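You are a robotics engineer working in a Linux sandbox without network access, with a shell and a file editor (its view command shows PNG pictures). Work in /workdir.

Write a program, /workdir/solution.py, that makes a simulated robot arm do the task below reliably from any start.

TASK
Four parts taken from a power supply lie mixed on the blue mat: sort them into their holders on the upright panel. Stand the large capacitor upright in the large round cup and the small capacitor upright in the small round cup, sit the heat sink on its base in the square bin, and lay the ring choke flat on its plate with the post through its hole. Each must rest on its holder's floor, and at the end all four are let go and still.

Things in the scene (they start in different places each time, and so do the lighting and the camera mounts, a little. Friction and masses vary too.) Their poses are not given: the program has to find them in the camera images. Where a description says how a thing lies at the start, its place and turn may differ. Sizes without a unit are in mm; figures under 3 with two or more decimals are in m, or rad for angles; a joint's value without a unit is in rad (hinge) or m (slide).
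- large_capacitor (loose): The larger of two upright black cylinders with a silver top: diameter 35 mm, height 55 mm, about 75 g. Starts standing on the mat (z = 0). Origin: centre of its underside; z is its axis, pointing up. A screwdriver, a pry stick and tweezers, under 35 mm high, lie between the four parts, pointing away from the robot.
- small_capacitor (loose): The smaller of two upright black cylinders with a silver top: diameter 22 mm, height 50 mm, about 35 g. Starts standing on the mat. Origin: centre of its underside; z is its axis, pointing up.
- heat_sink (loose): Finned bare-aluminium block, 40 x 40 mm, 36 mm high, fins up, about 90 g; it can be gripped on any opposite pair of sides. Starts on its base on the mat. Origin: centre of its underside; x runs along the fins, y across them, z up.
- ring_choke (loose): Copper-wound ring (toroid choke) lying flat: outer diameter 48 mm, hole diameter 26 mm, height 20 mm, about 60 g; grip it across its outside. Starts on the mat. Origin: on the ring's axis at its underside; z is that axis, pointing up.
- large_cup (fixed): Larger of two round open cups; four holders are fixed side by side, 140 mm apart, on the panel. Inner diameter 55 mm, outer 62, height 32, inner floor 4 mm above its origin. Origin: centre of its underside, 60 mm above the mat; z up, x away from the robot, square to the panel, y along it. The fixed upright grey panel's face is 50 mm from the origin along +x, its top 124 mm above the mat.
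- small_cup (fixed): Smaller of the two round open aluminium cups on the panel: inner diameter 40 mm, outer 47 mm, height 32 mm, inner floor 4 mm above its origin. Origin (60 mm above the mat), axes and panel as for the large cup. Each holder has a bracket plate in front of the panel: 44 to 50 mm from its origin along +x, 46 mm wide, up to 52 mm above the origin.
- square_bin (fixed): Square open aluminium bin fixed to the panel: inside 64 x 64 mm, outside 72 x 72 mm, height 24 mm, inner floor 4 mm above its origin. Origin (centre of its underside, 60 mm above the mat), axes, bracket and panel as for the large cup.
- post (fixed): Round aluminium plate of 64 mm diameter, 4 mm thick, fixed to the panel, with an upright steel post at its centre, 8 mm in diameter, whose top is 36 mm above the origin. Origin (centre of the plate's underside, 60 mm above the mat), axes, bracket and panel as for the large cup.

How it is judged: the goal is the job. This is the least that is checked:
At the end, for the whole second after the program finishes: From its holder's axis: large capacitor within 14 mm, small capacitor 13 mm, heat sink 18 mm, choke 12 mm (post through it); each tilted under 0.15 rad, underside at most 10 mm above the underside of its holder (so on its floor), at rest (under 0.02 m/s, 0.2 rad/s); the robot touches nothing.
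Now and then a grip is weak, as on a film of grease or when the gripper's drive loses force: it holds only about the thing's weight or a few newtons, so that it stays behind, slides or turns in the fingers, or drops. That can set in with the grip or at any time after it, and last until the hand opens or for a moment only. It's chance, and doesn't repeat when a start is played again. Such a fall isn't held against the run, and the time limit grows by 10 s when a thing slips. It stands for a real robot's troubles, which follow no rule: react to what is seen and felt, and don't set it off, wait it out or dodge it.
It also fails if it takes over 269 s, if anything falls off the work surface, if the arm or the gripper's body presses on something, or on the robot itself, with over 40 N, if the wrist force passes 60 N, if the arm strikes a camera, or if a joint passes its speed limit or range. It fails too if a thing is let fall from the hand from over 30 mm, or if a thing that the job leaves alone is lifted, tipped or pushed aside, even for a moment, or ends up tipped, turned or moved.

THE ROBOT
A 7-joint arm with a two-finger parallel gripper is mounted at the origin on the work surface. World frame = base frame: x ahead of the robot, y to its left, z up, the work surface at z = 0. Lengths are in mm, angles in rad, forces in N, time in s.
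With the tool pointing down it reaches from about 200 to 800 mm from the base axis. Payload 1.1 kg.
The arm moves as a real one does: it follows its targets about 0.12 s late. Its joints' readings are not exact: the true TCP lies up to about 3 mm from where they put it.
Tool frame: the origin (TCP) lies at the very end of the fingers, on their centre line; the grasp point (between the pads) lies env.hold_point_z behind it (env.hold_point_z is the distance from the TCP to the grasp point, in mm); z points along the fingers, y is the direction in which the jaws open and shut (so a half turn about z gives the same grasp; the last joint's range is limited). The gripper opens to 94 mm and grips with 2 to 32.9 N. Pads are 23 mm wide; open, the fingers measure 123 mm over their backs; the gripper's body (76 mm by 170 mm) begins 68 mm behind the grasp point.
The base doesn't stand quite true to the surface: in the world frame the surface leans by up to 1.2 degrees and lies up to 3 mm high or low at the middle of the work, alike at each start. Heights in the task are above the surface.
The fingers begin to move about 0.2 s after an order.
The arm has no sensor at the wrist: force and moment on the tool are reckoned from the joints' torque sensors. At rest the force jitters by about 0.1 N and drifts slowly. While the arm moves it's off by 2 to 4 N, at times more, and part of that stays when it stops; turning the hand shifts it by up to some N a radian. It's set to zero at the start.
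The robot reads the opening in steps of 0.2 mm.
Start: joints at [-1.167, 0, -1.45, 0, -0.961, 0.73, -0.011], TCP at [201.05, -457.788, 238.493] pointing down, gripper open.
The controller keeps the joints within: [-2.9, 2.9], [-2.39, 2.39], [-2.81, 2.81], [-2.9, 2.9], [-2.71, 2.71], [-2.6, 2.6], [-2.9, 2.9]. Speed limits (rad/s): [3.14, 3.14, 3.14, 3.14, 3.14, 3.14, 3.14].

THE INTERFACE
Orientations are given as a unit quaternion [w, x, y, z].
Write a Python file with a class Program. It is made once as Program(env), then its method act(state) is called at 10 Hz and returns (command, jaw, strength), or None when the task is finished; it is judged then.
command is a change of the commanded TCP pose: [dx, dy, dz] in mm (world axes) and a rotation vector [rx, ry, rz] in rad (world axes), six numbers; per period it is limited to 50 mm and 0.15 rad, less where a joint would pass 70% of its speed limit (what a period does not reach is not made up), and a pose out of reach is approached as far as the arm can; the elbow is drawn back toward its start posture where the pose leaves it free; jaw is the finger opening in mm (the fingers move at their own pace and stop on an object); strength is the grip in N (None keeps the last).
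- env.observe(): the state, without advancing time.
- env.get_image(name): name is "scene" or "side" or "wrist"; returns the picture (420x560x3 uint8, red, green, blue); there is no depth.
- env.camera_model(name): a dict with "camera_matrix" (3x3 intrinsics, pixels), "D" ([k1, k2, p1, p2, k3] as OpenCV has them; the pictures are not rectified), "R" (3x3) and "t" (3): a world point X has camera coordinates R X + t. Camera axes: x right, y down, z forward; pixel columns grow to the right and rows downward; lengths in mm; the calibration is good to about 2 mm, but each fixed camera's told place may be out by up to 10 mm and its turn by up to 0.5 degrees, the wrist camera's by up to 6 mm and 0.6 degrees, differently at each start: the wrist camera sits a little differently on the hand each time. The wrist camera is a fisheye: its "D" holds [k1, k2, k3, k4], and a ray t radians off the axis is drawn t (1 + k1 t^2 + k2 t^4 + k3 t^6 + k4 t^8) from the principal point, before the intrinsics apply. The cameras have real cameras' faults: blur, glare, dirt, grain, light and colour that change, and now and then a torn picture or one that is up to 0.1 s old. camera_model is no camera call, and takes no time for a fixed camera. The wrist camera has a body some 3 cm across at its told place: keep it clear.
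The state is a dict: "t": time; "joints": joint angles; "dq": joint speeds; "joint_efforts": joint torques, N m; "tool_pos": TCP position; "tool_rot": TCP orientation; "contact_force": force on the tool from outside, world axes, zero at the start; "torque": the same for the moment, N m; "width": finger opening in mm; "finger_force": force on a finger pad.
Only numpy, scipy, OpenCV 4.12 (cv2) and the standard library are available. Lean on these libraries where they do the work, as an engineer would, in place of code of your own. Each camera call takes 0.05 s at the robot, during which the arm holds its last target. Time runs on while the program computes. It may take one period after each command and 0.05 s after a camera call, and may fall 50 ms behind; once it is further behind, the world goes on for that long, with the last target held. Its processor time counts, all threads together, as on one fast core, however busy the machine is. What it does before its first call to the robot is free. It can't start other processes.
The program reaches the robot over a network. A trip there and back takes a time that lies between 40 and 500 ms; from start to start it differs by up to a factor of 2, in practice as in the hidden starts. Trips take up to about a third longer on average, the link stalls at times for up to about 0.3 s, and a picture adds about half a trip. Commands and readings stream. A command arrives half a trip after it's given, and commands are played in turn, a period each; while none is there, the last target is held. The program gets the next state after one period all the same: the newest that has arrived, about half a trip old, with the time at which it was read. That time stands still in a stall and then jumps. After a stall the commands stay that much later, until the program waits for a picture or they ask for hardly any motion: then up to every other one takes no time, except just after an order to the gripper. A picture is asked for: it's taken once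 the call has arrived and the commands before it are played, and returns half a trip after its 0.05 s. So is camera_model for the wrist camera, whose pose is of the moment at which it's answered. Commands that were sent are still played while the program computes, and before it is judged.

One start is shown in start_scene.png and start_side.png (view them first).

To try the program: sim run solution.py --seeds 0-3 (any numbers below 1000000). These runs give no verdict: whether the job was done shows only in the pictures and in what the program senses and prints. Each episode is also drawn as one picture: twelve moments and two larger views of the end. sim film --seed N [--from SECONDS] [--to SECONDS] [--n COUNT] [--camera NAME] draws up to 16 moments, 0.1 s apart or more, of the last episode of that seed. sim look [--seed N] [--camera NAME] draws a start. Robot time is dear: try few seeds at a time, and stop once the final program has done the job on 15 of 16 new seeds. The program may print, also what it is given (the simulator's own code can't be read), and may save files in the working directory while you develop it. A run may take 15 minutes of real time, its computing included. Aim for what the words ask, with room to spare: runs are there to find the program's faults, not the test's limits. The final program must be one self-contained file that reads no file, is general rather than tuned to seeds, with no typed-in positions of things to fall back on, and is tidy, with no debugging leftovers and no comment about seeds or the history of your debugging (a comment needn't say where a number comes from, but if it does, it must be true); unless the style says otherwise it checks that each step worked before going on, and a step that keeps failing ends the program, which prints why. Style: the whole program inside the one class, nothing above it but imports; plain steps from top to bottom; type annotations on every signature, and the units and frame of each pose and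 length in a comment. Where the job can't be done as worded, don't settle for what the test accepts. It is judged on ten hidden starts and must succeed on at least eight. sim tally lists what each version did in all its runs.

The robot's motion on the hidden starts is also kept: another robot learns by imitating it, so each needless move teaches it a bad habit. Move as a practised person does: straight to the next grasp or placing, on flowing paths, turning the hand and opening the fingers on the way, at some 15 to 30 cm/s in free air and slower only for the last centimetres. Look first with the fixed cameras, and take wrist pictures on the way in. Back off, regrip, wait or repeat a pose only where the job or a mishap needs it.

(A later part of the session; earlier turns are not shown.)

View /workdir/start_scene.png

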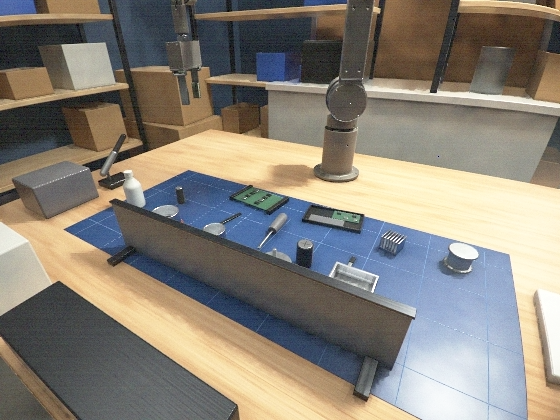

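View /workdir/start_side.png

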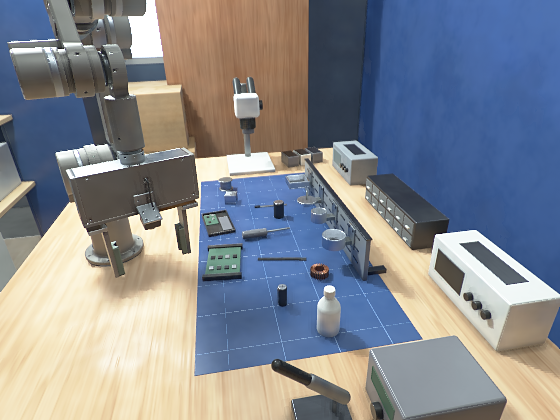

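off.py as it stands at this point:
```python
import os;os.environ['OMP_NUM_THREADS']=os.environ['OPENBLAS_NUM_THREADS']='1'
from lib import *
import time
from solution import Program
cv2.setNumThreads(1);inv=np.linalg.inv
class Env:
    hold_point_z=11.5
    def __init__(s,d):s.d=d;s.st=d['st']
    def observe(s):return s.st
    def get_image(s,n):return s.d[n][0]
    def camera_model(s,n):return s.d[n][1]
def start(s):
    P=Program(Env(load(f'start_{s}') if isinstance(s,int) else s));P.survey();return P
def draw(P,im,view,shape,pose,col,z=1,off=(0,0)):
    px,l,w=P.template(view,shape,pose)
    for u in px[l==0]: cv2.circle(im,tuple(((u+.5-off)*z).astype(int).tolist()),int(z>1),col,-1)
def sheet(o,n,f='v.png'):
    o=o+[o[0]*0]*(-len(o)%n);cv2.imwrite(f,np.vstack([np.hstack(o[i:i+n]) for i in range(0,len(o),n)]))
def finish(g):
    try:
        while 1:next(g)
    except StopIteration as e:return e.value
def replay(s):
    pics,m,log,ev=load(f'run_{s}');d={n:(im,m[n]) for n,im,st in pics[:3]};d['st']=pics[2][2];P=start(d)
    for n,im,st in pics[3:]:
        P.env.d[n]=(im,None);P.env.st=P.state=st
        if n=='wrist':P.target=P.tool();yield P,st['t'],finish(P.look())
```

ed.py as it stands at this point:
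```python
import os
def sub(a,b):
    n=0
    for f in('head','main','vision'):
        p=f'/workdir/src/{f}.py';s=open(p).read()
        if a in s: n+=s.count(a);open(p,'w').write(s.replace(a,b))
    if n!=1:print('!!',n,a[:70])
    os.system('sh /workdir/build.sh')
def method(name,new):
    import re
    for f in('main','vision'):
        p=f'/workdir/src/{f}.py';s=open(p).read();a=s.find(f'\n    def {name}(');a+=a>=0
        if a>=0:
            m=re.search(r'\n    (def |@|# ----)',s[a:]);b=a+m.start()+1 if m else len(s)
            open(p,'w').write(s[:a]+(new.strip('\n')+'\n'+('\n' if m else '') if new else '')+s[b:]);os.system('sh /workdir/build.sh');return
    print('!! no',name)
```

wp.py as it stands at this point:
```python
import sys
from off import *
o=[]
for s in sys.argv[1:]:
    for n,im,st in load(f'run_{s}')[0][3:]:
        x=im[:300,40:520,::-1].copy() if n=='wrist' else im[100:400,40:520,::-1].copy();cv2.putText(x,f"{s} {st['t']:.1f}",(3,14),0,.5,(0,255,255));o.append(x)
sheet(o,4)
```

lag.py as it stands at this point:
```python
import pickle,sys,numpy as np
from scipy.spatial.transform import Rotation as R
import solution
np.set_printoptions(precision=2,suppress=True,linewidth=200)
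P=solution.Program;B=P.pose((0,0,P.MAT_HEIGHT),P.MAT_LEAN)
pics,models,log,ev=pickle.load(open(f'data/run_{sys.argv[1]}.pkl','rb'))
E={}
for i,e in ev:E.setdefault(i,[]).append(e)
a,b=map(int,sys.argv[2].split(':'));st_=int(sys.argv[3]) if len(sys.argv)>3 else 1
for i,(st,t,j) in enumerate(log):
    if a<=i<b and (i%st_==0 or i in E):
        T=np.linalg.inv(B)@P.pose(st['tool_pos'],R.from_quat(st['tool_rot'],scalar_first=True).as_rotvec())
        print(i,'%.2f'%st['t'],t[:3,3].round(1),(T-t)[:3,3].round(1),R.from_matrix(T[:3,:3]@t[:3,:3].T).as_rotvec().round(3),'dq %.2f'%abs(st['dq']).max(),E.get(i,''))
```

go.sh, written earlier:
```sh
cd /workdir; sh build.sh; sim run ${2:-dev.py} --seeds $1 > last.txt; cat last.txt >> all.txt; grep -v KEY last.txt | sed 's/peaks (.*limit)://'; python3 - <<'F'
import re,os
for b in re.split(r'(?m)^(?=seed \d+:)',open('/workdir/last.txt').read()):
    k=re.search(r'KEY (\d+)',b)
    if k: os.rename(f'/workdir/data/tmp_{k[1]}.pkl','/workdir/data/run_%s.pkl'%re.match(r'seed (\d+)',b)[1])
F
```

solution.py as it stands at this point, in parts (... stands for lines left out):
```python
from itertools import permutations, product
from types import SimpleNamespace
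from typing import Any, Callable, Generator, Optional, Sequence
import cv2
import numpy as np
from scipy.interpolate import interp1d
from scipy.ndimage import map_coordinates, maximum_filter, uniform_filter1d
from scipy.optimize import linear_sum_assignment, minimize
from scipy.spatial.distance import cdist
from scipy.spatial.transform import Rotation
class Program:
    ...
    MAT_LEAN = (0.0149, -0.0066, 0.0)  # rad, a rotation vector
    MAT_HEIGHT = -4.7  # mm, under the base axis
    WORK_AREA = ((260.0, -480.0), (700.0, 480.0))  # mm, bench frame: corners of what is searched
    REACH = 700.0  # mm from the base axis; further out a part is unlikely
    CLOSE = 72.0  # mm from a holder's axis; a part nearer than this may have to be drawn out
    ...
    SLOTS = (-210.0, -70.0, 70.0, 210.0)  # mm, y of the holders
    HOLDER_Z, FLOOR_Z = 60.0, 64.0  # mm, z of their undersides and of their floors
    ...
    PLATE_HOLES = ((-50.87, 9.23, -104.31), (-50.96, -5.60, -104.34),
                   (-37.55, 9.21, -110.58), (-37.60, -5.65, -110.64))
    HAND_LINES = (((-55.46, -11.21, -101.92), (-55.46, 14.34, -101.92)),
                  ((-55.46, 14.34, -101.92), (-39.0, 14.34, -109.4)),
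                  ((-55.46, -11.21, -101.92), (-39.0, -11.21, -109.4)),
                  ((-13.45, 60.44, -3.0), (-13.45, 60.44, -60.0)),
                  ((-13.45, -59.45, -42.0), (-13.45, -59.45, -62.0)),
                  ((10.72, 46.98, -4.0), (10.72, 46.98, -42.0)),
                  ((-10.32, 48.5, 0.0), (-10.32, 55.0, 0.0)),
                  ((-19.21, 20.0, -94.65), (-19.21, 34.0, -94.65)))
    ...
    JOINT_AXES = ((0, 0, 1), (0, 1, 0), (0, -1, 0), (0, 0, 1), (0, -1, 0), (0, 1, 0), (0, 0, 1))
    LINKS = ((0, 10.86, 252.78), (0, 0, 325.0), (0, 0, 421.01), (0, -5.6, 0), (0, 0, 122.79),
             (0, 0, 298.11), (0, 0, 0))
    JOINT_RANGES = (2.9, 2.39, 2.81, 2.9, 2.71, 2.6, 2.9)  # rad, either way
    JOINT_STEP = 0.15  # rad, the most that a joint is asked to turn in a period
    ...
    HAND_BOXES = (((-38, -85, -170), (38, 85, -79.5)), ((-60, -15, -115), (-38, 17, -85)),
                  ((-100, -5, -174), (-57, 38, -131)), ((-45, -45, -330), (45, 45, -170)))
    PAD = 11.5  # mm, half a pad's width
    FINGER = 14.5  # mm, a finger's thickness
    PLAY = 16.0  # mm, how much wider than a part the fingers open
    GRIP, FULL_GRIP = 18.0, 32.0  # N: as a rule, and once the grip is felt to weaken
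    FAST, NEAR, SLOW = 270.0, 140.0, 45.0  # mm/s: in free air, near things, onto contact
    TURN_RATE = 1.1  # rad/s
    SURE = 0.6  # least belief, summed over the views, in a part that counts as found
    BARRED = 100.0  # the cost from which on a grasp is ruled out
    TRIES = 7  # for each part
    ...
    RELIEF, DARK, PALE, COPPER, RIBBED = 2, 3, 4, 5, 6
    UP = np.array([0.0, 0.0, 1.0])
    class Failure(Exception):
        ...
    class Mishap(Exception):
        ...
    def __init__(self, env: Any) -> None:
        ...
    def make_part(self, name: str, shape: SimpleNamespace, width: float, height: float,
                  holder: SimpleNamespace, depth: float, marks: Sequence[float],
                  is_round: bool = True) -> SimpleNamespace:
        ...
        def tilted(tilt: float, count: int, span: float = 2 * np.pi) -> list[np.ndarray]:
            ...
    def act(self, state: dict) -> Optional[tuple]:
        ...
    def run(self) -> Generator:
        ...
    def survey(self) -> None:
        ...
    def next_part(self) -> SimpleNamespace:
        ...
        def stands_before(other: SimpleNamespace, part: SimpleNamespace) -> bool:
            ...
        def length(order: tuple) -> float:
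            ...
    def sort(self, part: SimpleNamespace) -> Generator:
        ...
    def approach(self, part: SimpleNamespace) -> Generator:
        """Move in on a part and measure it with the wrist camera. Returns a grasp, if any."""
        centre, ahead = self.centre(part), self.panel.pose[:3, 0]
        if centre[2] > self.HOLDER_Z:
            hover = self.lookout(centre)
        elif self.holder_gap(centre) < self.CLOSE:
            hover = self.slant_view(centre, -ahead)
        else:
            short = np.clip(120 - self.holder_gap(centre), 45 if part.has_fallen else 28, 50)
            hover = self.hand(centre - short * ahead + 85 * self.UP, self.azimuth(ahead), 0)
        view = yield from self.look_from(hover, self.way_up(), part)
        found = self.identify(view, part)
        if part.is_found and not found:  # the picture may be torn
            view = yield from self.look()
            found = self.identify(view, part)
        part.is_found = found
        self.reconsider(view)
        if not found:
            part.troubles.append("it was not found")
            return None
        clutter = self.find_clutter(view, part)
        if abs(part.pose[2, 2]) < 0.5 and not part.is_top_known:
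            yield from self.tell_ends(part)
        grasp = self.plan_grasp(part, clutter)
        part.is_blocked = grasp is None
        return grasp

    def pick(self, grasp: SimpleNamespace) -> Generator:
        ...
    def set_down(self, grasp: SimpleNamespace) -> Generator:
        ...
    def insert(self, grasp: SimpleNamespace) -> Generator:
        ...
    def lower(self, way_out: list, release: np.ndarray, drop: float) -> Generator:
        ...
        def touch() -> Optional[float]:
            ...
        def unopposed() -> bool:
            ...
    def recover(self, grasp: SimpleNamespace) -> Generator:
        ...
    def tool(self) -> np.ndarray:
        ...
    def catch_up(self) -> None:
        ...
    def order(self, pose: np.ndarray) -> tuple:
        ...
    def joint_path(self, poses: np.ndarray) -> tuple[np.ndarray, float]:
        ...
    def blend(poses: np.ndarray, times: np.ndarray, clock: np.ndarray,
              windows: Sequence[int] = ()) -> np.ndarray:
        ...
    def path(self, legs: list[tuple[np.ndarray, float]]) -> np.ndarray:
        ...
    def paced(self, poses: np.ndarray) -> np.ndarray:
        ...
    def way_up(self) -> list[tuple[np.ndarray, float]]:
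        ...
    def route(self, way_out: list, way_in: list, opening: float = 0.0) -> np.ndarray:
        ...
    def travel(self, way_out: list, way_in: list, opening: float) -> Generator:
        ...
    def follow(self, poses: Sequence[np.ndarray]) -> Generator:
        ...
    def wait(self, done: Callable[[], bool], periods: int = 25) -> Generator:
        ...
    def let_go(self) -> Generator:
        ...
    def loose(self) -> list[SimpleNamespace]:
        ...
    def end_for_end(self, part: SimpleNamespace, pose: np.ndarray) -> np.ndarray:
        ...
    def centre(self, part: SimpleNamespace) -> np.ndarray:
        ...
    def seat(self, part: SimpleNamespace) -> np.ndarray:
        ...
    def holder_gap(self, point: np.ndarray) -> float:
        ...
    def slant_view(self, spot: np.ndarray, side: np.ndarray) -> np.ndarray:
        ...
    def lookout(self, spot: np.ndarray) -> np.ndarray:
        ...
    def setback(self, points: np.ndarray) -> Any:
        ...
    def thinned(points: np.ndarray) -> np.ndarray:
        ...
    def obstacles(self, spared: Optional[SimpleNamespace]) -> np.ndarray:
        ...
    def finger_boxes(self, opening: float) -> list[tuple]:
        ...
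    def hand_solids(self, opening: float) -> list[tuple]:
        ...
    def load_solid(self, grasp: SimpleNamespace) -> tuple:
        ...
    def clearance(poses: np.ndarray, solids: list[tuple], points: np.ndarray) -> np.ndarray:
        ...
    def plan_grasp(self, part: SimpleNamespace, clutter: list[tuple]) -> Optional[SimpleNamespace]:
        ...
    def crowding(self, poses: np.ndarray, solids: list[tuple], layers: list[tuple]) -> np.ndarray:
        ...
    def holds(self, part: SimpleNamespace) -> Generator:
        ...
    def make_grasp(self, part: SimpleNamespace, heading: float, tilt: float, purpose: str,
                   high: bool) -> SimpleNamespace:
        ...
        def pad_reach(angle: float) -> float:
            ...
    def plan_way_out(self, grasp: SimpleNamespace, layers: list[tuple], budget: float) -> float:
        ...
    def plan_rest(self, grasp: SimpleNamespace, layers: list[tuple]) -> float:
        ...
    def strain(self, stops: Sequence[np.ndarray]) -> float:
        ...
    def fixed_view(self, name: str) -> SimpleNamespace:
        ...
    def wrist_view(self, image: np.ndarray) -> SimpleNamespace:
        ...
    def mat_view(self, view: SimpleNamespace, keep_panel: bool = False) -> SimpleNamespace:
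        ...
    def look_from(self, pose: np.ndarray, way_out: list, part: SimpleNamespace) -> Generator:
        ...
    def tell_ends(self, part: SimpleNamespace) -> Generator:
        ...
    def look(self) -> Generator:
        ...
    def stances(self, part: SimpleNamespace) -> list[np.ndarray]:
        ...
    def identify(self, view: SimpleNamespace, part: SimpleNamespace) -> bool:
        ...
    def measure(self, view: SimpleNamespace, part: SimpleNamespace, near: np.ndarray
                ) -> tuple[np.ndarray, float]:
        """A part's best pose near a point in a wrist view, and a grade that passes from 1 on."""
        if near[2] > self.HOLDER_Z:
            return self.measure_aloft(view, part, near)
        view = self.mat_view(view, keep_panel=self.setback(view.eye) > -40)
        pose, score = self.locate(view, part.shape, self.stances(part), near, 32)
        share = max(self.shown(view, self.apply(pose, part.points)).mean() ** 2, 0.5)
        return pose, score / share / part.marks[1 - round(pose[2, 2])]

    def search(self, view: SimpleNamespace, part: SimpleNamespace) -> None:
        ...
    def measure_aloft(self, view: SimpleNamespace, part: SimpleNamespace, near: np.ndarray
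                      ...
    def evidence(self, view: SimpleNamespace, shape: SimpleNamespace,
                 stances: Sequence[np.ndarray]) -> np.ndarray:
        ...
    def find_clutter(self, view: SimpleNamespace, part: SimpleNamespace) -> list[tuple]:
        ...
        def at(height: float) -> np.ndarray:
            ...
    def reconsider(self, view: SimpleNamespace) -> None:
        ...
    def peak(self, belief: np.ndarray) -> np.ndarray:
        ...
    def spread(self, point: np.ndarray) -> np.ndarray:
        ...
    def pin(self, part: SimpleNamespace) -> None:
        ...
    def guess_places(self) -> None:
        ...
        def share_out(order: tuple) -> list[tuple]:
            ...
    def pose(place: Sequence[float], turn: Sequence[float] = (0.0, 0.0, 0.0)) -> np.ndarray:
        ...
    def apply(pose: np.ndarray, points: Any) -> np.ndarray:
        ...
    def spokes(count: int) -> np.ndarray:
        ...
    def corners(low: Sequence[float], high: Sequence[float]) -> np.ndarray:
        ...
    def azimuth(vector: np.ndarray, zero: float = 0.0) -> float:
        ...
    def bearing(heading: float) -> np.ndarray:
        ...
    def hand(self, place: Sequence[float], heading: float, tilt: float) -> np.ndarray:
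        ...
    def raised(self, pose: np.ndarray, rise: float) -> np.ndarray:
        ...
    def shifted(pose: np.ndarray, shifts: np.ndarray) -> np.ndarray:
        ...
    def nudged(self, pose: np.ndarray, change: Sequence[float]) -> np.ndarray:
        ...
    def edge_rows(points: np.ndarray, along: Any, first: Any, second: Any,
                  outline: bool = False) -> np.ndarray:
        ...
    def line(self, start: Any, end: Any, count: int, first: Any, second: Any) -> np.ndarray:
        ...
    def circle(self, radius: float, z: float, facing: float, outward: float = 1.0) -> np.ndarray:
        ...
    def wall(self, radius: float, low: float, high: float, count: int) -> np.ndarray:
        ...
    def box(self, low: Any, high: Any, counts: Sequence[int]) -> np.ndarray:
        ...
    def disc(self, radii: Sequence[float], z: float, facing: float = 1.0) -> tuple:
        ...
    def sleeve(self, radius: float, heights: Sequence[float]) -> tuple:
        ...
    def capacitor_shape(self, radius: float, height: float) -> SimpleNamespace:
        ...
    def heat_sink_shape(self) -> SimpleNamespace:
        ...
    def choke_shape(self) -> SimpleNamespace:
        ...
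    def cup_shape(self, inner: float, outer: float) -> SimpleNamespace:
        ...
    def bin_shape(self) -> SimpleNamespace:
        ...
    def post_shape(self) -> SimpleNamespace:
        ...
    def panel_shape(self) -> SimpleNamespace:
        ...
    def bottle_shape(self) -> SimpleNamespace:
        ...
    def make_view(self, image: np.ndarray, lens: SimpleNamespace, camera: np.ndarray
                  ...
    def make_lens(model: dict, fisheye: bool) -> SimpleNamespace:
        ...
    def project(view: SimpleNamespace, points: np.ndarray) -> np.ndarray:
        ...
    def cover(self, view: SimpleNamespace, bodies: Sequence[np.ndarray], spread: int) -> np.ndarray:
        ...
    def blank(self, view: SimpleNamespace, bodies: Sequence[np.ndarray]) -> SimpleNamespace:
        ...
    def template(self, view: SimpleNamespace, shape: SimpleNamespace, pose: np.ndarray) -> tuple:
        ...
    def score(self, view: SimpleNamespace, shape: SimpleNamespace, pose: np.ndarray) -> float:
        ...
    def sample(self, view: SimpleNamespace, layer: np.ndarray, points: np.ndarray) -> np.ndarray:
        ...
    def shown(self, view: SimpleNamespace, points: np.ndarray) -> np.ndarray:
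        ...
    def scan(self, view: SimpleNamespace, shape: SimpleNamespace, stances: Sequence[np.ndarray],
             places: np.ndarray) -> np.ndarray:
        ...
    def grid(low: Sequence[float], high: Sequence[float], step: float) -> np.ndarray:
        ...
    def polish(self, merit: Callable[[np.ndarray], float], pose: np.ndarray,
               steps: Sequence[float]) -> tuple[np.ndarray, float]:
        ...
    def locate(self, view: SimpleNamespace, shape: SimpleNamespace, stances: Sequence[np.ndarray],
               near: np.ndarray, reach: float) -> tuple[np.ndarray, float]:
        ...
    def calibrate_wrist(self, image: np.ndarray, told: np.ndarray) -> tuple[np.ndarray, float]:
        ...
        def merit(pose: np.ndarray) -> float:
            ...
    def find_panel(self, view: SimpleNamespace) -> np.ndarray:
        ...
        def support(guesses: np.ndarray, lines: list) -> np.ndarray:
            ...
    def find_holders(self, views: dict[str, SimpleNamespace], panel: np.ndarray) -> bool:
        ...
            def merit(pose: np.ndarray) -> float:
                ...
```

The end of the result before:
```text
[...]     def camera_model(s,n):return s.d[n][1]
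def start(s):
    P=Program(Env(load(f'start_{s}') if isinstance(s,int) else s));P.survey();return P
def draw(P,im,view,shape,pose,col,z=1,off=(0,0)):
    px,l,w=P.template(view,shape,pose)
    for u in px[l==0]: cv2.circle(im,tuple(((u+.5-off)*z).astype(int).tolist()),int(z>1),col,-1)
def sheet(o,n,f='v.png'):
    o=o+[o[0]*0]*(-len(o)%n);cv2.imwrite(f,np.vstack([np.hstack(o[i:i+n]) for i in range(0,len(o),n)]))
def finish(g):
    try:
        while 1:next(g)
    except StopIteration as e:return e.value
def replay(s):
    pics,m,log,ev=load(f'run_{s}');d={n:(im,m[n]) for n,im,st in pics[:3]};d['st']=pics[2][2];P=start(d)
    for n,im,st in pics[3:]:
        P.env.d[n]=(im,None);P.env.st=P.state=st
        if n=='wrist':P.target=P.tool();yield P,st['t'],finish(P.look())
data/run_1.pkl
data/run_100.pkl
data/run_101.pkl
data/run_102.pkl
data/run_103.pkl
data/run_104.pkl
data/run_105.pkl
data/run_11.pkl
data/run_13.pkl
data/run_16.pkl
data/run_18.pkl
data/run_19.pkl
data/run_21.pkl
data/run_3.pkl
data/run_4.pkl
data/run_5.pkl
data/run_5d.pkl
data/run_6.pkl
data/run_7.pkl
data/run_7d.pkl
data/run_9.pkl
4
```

```bash
cd /workdir && cp data/run_104.pkl data/run_104d.pkl; cat > t20.py <<'E'
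from off import *
from multiprocessing import Pool
import pickle
def job(s):
    out=[]
    for P,t,v in replay(s):
        v=P.mat_view(v,True)
        for p in P.parts[1:3]:
            e=P.evidence(v,p.shape,p.toppled)
            for k in range(3):
                pk=P.peak(e)
                if e.max()<0.05:break
                e[P.spread(pk)<40]=-1
                pose,sc=P.locate(v,p.shape,p.toppled,pk,20)
                pts=P.apply(pose,p.points);sh=max(P.shown(v,pts).mean()**2,.5);sc/=sh
                if sc<0.62:continue
                lg=np.log(cv2.blur(v.image,(3,3)).astype(np.float32)+10);b=lg[...,2]-lg[...,1]
                ins=P.cover(v,[pts],0)&v.valid;ring=P.cover(v,[pts],12)&~P.cover(v,[pts],4)&v.valid
                if not ins.any():continue
                fr=(b[ring]>np.median(b[ins])+0.08).mean()
                c=P.project(v,pts).mean(0);im=v.image.copy();draw(P,im,v,p.shape,pose,(255,255,0))
                out.append((sc,fr,s,t,p.name[0],pose[2,2],cv2.getRectSubPix(im,(150,150),tuple(c))))
    return out
o=sum(Pool(4).map(job,['104d','5d','7d',7,9,21,1,100,101,102,103,105,13,3]),[])
pickle.dump(o,open('data/lying.pkl','wb'));o.sort(key=lambda r:-r[0]*r[1]);print(len(o))
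ims=[]
for sc,fr,s,t,n,z,im in o[:120]:
    im=im[...,::-1].copy();cv2.putText(im,'%s %.2f %.2f %d'%(n,sc,fr,round(z)),(2,12),0,.45,(0,255,255));cv2.putText(im,'%s %.0f'%(s,t),(2,146),0,.4,(0,255,255));ims.append(im)
sheet(ims,12)
E
time python3 t20.py
```

```text
644

real	0m54.133s
user	3m16.280s
sys	0m3.576s
```

View /workdir/v.png

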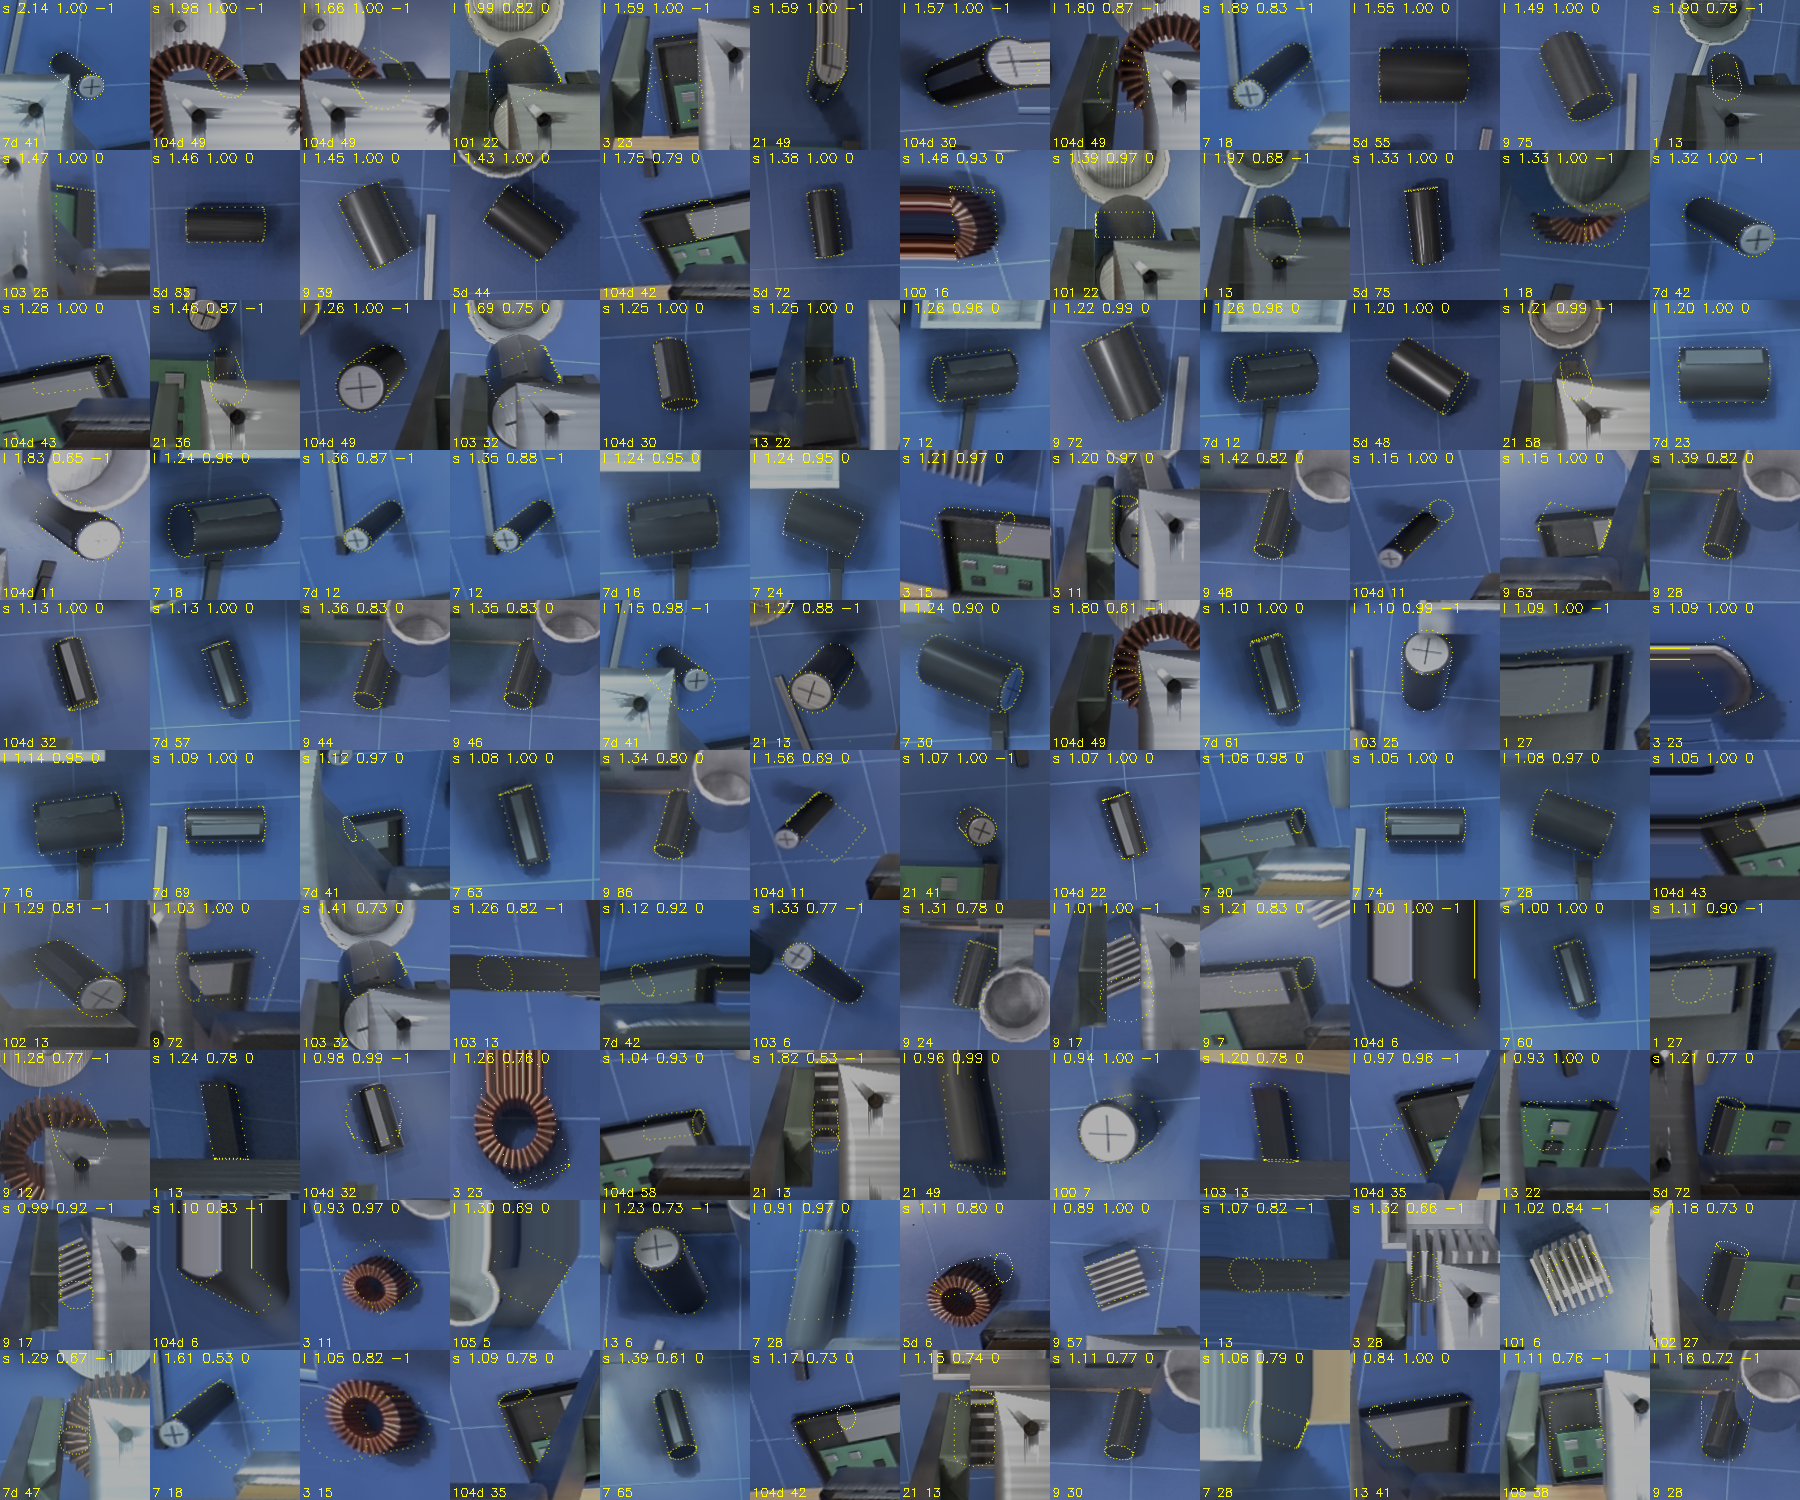

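```bash
cd /workdir && python3 - <<'E'
s=open('t20.py').read()
s=s.replace("if sc<0.62:continue","if sc<0.62 or sh<0.9 or abs(pose[2,2])>.5:continue")
s=s.replace("fr=(b[ring]>np.median(b[ins])+0.08).mean()","fr=(b[ring]>(np.median(b[ins])+np.percentile(b[ring],80))/2).mean()")
s=s.replace("-r[0]*r[1]","-min(r[1],.97)*5-r[0]*.1")
open('t20.py','w').write(s)
E
python3 t20.py
```

View /workdir/v.png

```text
227
```

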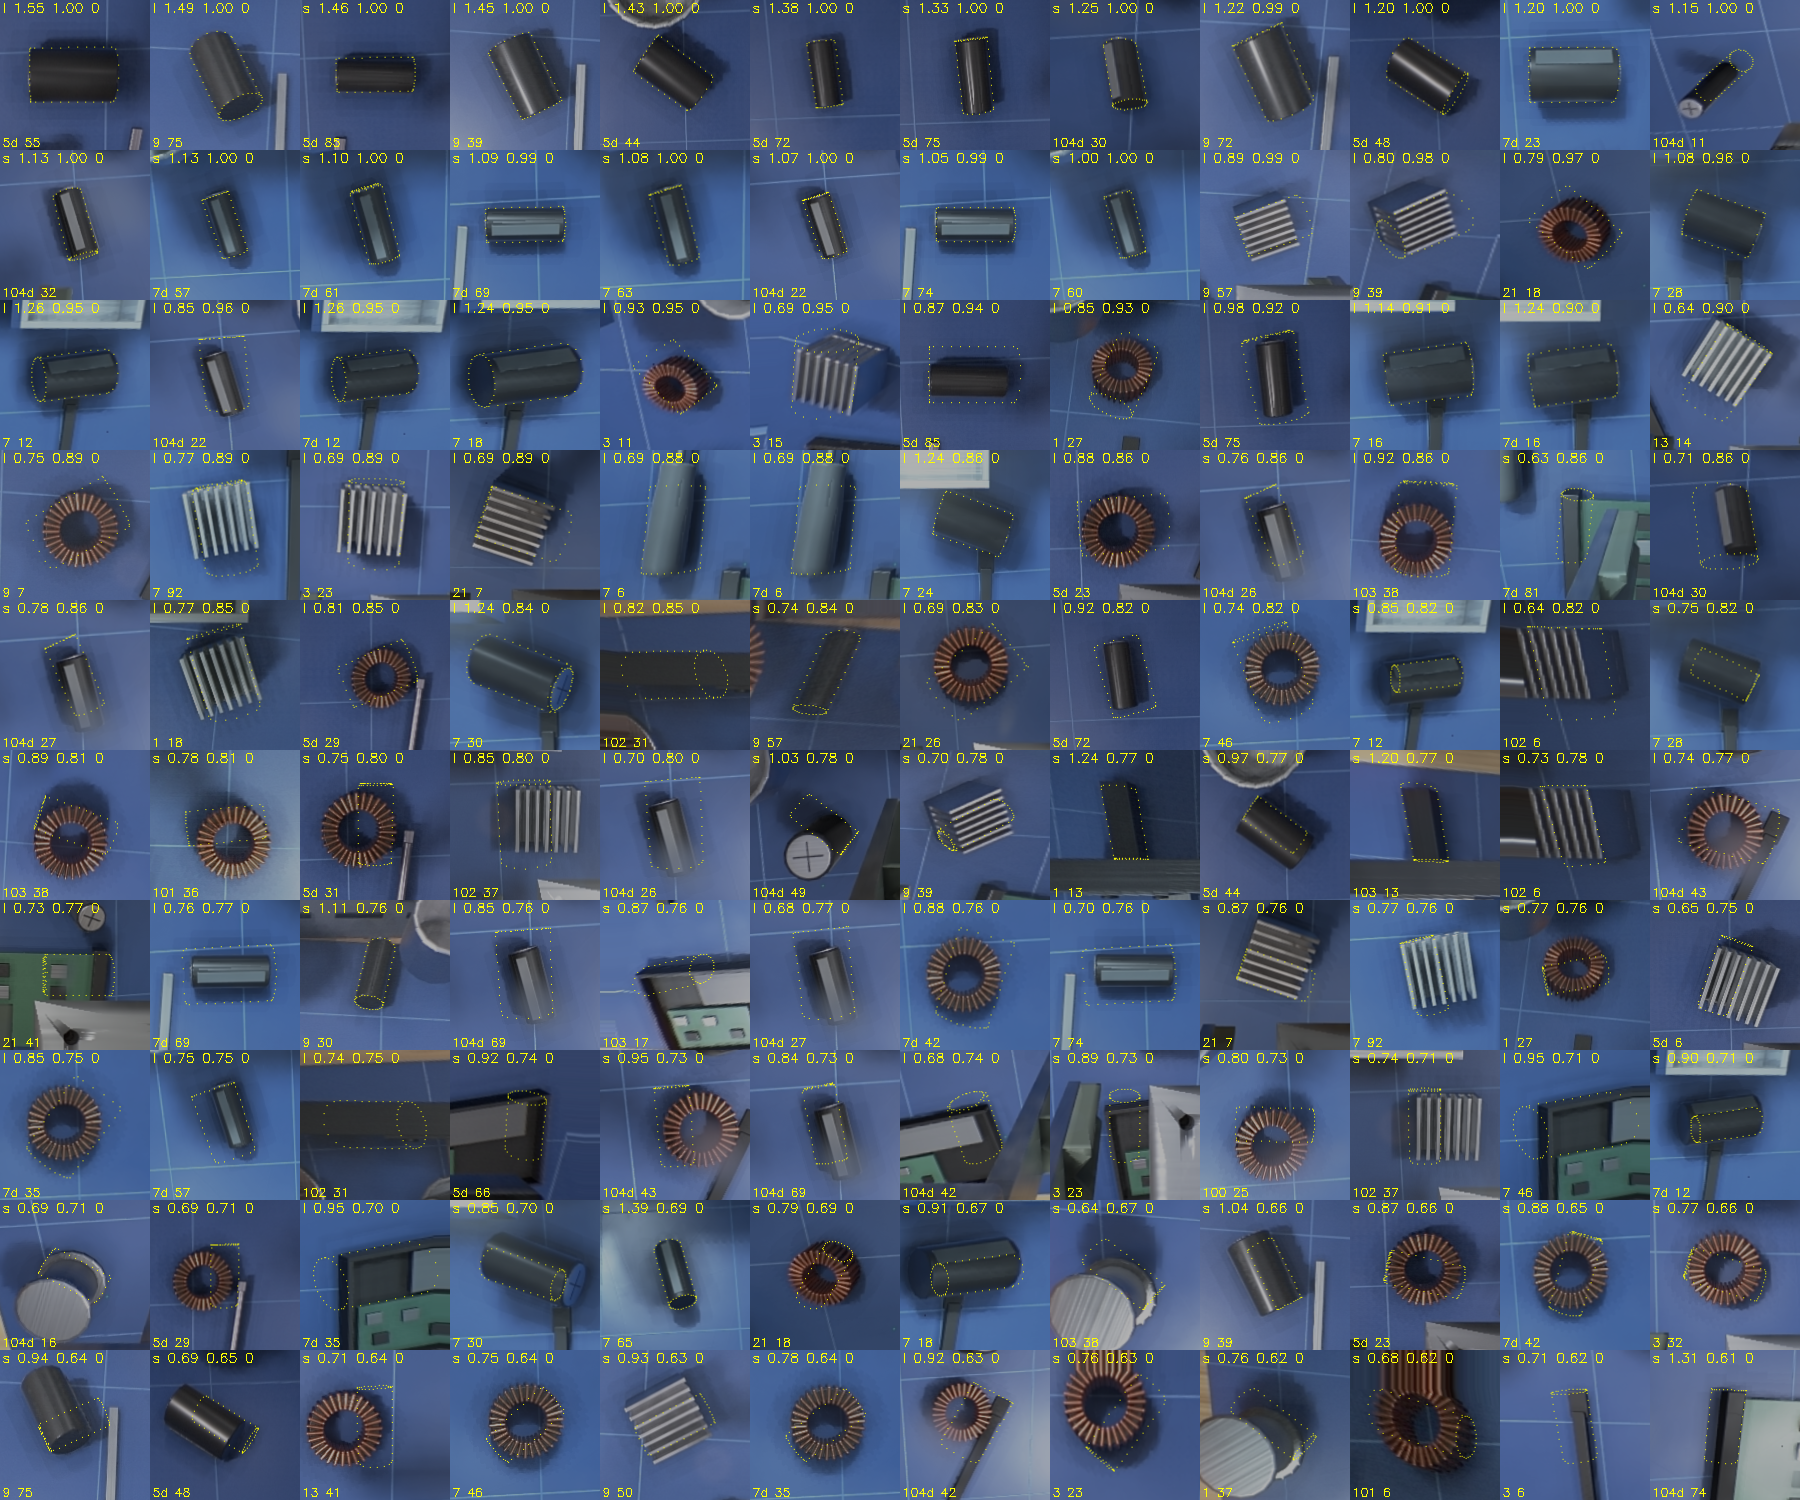

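```bash
cd /workdir && python3 - <<'E'
from ed import *
sub('''        if part.is_found and not found:  # the picture may be torn
            view = yield from self.look()
''','''        if part.is_found and not found:  # dirt on the lens, glare or a torn picture may hide it
            aside = np.copysign(40, -centre[1]) * self.panel.pose[:3, 1] + 15 * self.UP
            view = yield from self.look_from(self.pose(aside) @ self.target, [], part)
''')
sub('''        return pose, score / share / part.marks[1 - round(pose[2, 2])]
''','''        if part.is_round and pose[2, 2] < 0.5:  # a dark patch of some larger thing looks alike
            score *= min(self.isolation(view, self.apply(pose, part.points)) / 0.8, 1) ** 2
        return pose, score / share / part.marks[1 - round(pose[2, 2])]

    def isolation(self, view: SimpleNamespace, points: np.ndarray) -> float:
        """The share of a convex body's outline that borders on the blue mat."""
        inside = self.cover(view, [points], 0) & view.valid
        border = self.cover(view, [points], 12) & ~self.cover(view, [points], 4) & view.valid
        if not (inside.any() and border.any()):
            return 0.0
        _, green, blue = cv2.split(cv2.log(cv2.blur(view.image, (3, 3)).astype(np.float32) + 10))
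        inner, outer = (blue - green)[inside], (blue - green)[border]
        return float(np.mean(outer > (np.median(inner) + np.percentile(outer, 80)) / 2))
''')
E
echo "dict(s=8)" > drops.txt; sh go.sh 104 inj.py | cut -c1-140 | grep -v 'aloft\|survey'; python3 wp.py 104
```

View /workdir/v.png

```text
seed 104: ran (70.67 s, 4.1 s of it while the program computed)
   {'wrist_N': 35.64, 'joint_speed': 0.48}
  printed:
    5.7 measure heat sink [ 412.59 -298.84    0.  ] axis [0. 0. 1.] score 1.73
    5.7 pick head 0.49 tilt 0.00 open 56 out [ 0.  0. 50.] 
    12.8 lower 1.0
    16.4 measure small capacitor [483.67 268.25   0.  ] axis [0. 0. 1.] score 1.24
    16.4 measure large capacitor [478.47 269.79   0.  ] axis [0. 0. 1.] score 0.24
    16.4 pick head -0.08 tilt 0.00 open 38 out [ 0.  0. 50.] 
    19.4 DROP
    The small capacitor: it slipped out of the fingers; looking for it.
    20.3 recover [599.3  179.42 139.56] 4.96
    22.3 measure small capacitor [623.58 213.3   11.  ] axis [-0.96  0.26  0.  ] score 0.76
    22.3 recovered False [596. 224.   0.] 1.6081787586212157
    26.0 measure small capacitor [634.26 225.47  11.  ] axis [-1.   -0.01  0.  ] score 0.93
    26.0 measure large capacitor [607.36 223.52   0.  ] axis [0. 0. 1.] score 0.34
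    27.7 measure small capacitor [620.79 226.33  11.  ] axis [-0.98 -0.21  0.  ] score 1.31
    27.7 measure large capacitor [612.02 228.09   0.  ] axis [0. 0. 1.] score 0.30
    29.7 pick head 0.22 tilt 0.44 open 38 out [ 0.  0. 50.] ('shift', array([524.74, 297.84,   8.36]))
    35.4 lower 1.5
    39.4 measure small capacitor [530.18 267.27  11.  ] axis [0.08 1.   0.  ] score 1.35
    39.4 measure large capacitor [532.96 298.9    0.  ] axis [0. 0. 1.] score 0.19
    39.4 pick head 1.49 tilt -0.61 open 38 out [ 0.  0. 50.] 
    46.7 lower 28.6
    50.6 lower 1.6
    The small capacitor: it caught on its holder; looking for it.
    50.6 recover [535.04 308.77  11.7 ] 20.584000000000003
    54.6 measure small capacitor [523.8  266.18  11.  ] axis [0.26 0.96 0.  ] score 1.07
    54.6 recovered False [536. 296.   0.] 1.626824462413788
    58.3 measure small capacitor [525.26 268.82  11.  ] axis [0.27 0.96 0.  ] score 1.07
    58.3 measure large capacitor [524.57 290.62   0.  ] axis [0. 0. 1.] score 0.24
    60.3 pick head 1.30 tilt -0.61 open 38 out [ 0.  0. 50.] 
    Stopped: the wrist camera cannot make out the small capacitor's holder.
seed 104 drawn, picture: /workdir/pics/film_61_104.png
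1 run
```

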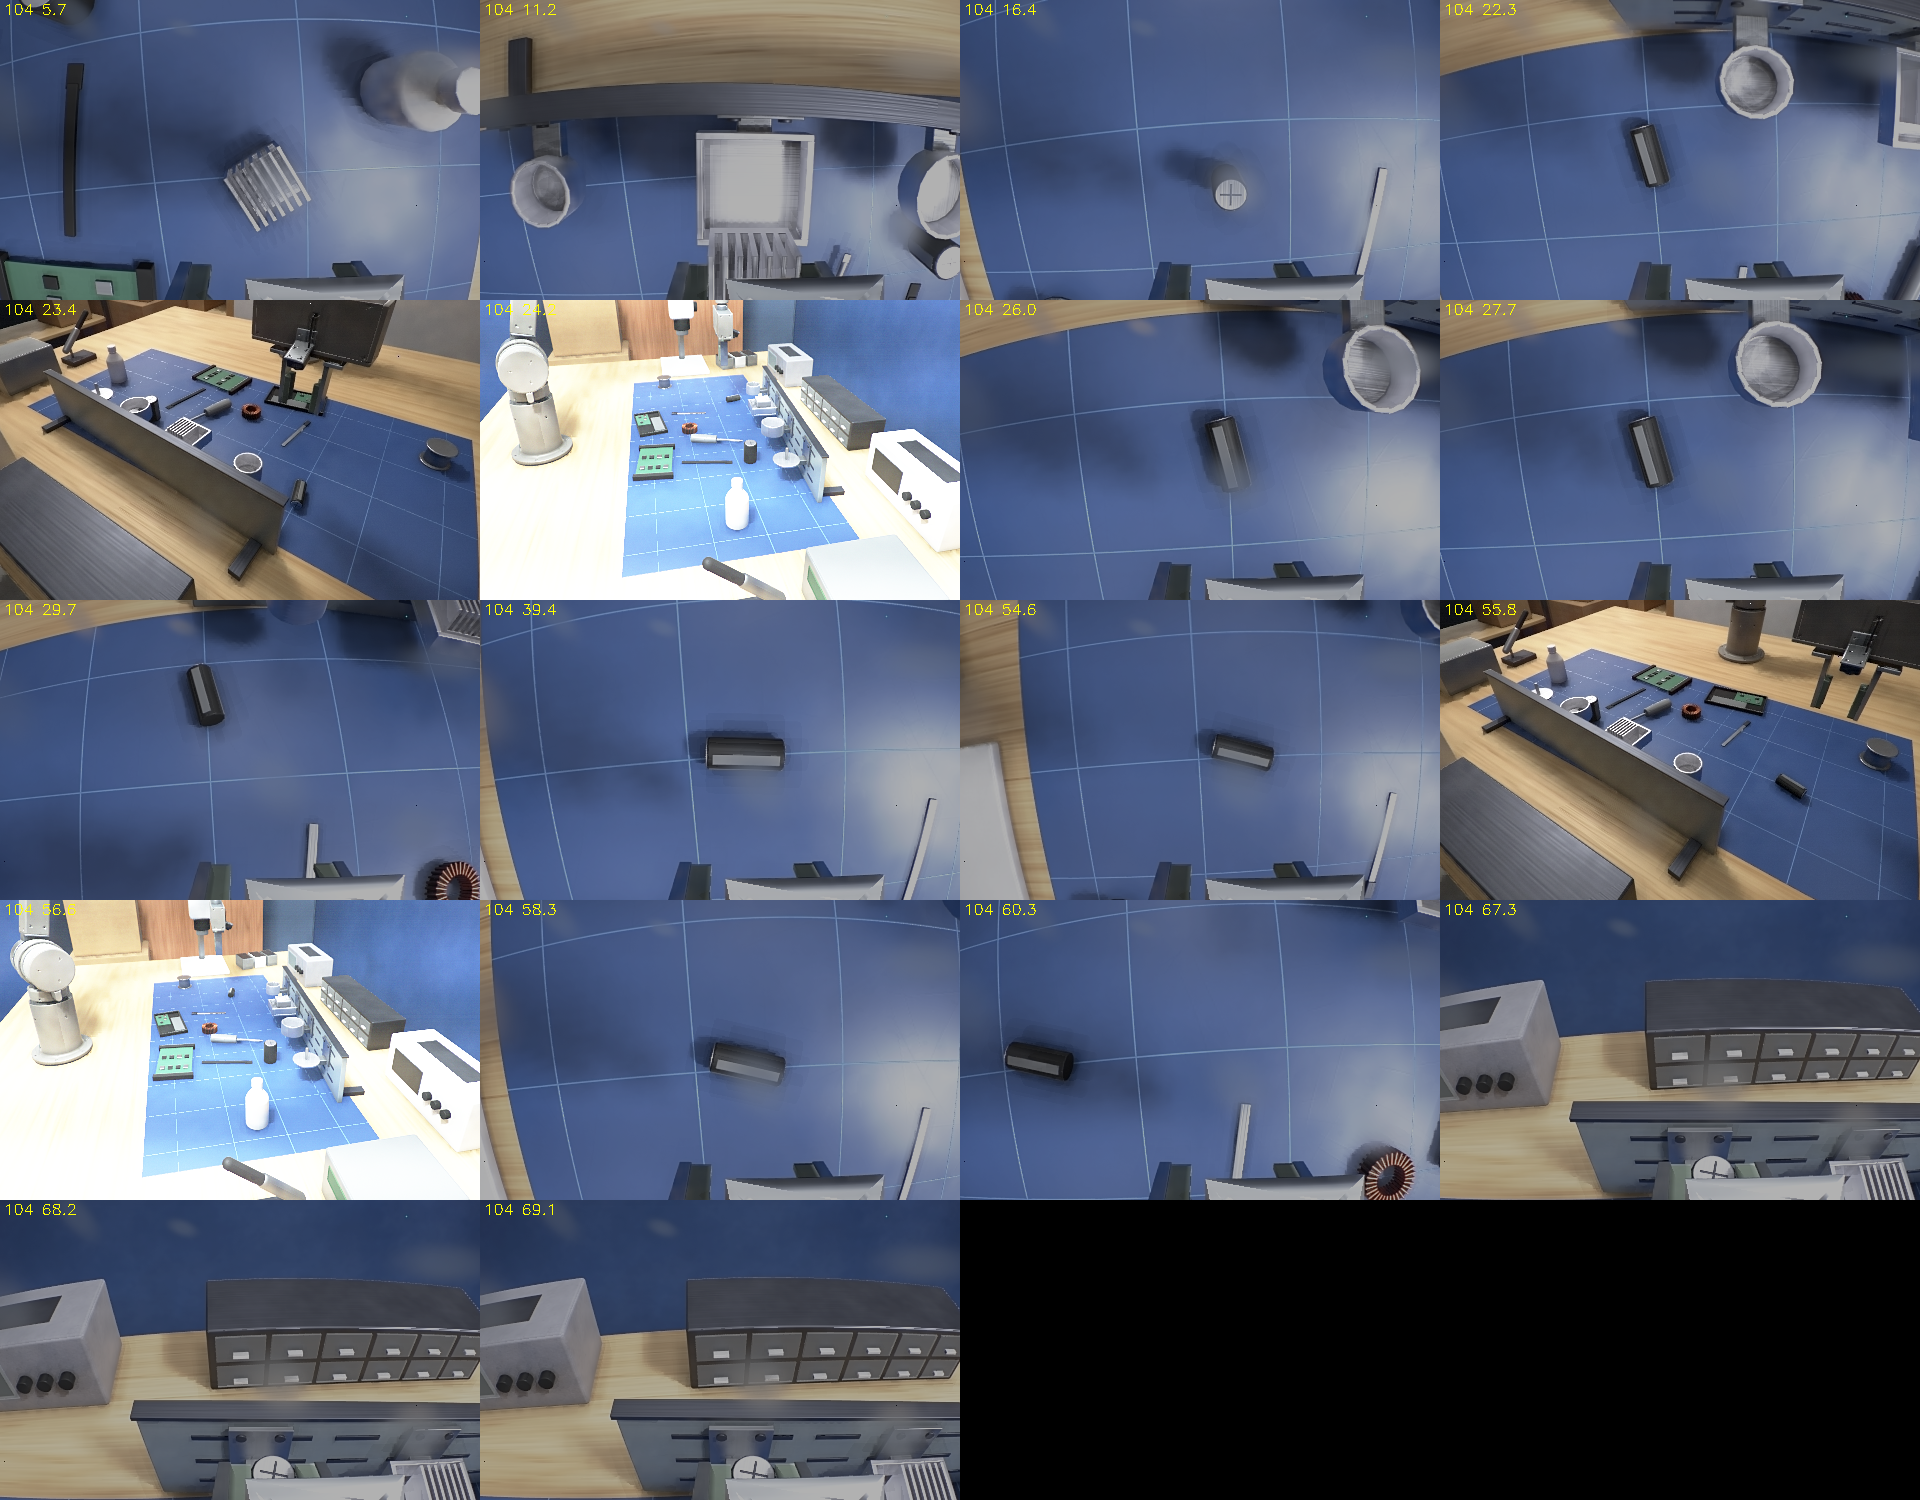

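```bash
cd /workdir && cp data/run_104.pkl data/run_104e.pkl; python3 lag.py 104 0:900 1000; python3 - <<'E'
from off import *
np.set_printoptions(precision=1,suppress=True)
for P,t,v in replay('104e'): print('%.1f'%t,P.parts[2].seat,(P.panel.pose@P.parts[2].slot)[:2,3])
E
```

```bash
cd /workdir && sim film --seed 104 --from 41 --to 47 --n 12 --camera scene
```

```text
0 0.00 [ 203.6 -452.8  247. ] [-1.  -0.9  0.8] [-0.    0.   -0.01] dq 0.00 ['survey']
17 5.08 [ 384.4 -293.9  102.7] [-18.8 -17.4  18.4] [-0.01 -0.   -0.11] dq 0.39 ['measure', 'pick']
39 8.11 [ 412.6 -298.8   24.3] [ 0.5 -0.3  0.4] [ 0. -0. -0.] dq 0.00 ['gripped']
79 12.85 [640.    3.5  88.5] [ 1.3 -0.5 -0. ] [-0.   -0.01  0.  ] dq 0.01 ['lower', 'let_go']
108 15.75 [457.2 273.9 108.9] [ 24.1 -33.2   8.2] [ 0.   -0.01 -0.01] dq 0.44 ['measure', 'measure', 'pick']
127 18.57 [483.7 268.3  32.3] [ 0.5 -0.6  0.3] [-0. -0.  0.] dq 0.00 ['gripped']
136 19.43 [573.5 200.  121.2] [-94.4  65.  -81.9] [-0.01  0.01  0.  ] dq 0.15 ['DROP']
144 20.27 [650.9 141.2 113.6] [-51.6  38.2  26. ] [ 0.   -0.01  0.  ] dq 0.62 ['recover']
158 21.66 [554.4 183.9 158.8] [ 38.5 -19.6   7.6] [ 0.   -0.01 -0.01] dq 0.36 ['aloft', 'measure', 'recovered']
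167 25.27 [551.  225.9 110.6] [  1.5 -16.   21.7] [ 0.   -0.01 -0.  ] dq 0.23 ['measure', 'measure']
175 26.96 [546.7 187.5 124.7] [  2.6  26.1 -12.2] [-0.    0.01  0.01] dq 0.21 ['measure', 'measure']
187 29.04 [445.8 188.5 104.6] [ 9.6 -4.9  4.3] [ 0.01  0.05 -0.01] dq 0.72 ['pick']
211 32.27 [601.1 222.    9.2] [ 0.6 -0.2  0.7] [ 0. -0.  0.] dq 0.00 ['gripped']
242 35.35 [524.7 297.8   9.8] [ 2.9 -0.9 -0. ] [ 0. -0. -0.] dq 0.01 ['lower', 'let_go']
275 38.67 [479.7 296.4  95.9] [ 2.1 -0.5  2.6] [ 0.02 -0.03  0.07] dq 0.67 ['measure', 'measure', 'pick']
308 42.92 [533.5 308.1  10.9] [ 0.4 -0.2  0.7] [ 0. -0.  0.] dq 0.00 ['gripped']
346 46.71 [650.1 143.6 134.3] [ 9.   0.8 -1.5] [ 0.   -0.04 -0.01] dq 0.30 ['lower']
385 50.61 [533.5 308.1  11.7] [1.6 0.7 0. ] [ 0. -0. -0.] dq 0.00 ['lower', 'recover', 'let_go']
418 53.91 [490.2 311.8 158.5] [ 6.8  3.9 -5.8] [-0.06  0.06  0.21] dq 0.86 ['aloft', 'measure', 'recovered']
426 57.61 [490.9 297.9 109.9] [-0.6  8.6 32.7] [ 0. -0. -0.] dq 0.26 ['measure', 'measure']
438 59.64 [467.  161.8 104.8] [ 3.4 23.2 -0.2] [ 0.01  0.01 -0.01] dq 0.38 ['pick']
469 63.53 [536.2 308.3  10.9] [ 0.8 -0.5  0.6] [ 0. -0.  0.] dq 0.00 ['gripped']
5.7 None [648.4 149.5]
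11.2 [650.9 141.2] [650.8 142.9]
16.4 [650.9 141.2] [650.8 142.9]
22.3 [648.2 144.7] [648.2 145.3]
26.0 [649.5 143.8] [649.5 143.8]
27.7 [649.3 143.6] [649.3 143.6]
29.7 [649.3 143.6] [649.8 143.4]
39.4 [649.3 143.6] [649.8 143.4]
54.6 [649.3 143.6] [649.8 143.4]
58.3 [649.3 143.6] [649.8 143.4]
60.3 [649.3 143.6] [649.8 143.4]
67.3 [649.3 143.6] [649.8 144.5]
68.2 [649.3 143.6] [649.9 143.9]
69.1 [649.3 143.6] [649.9 143.9]
```

```text
picture: /workdir/pics/part_1_104.png
```

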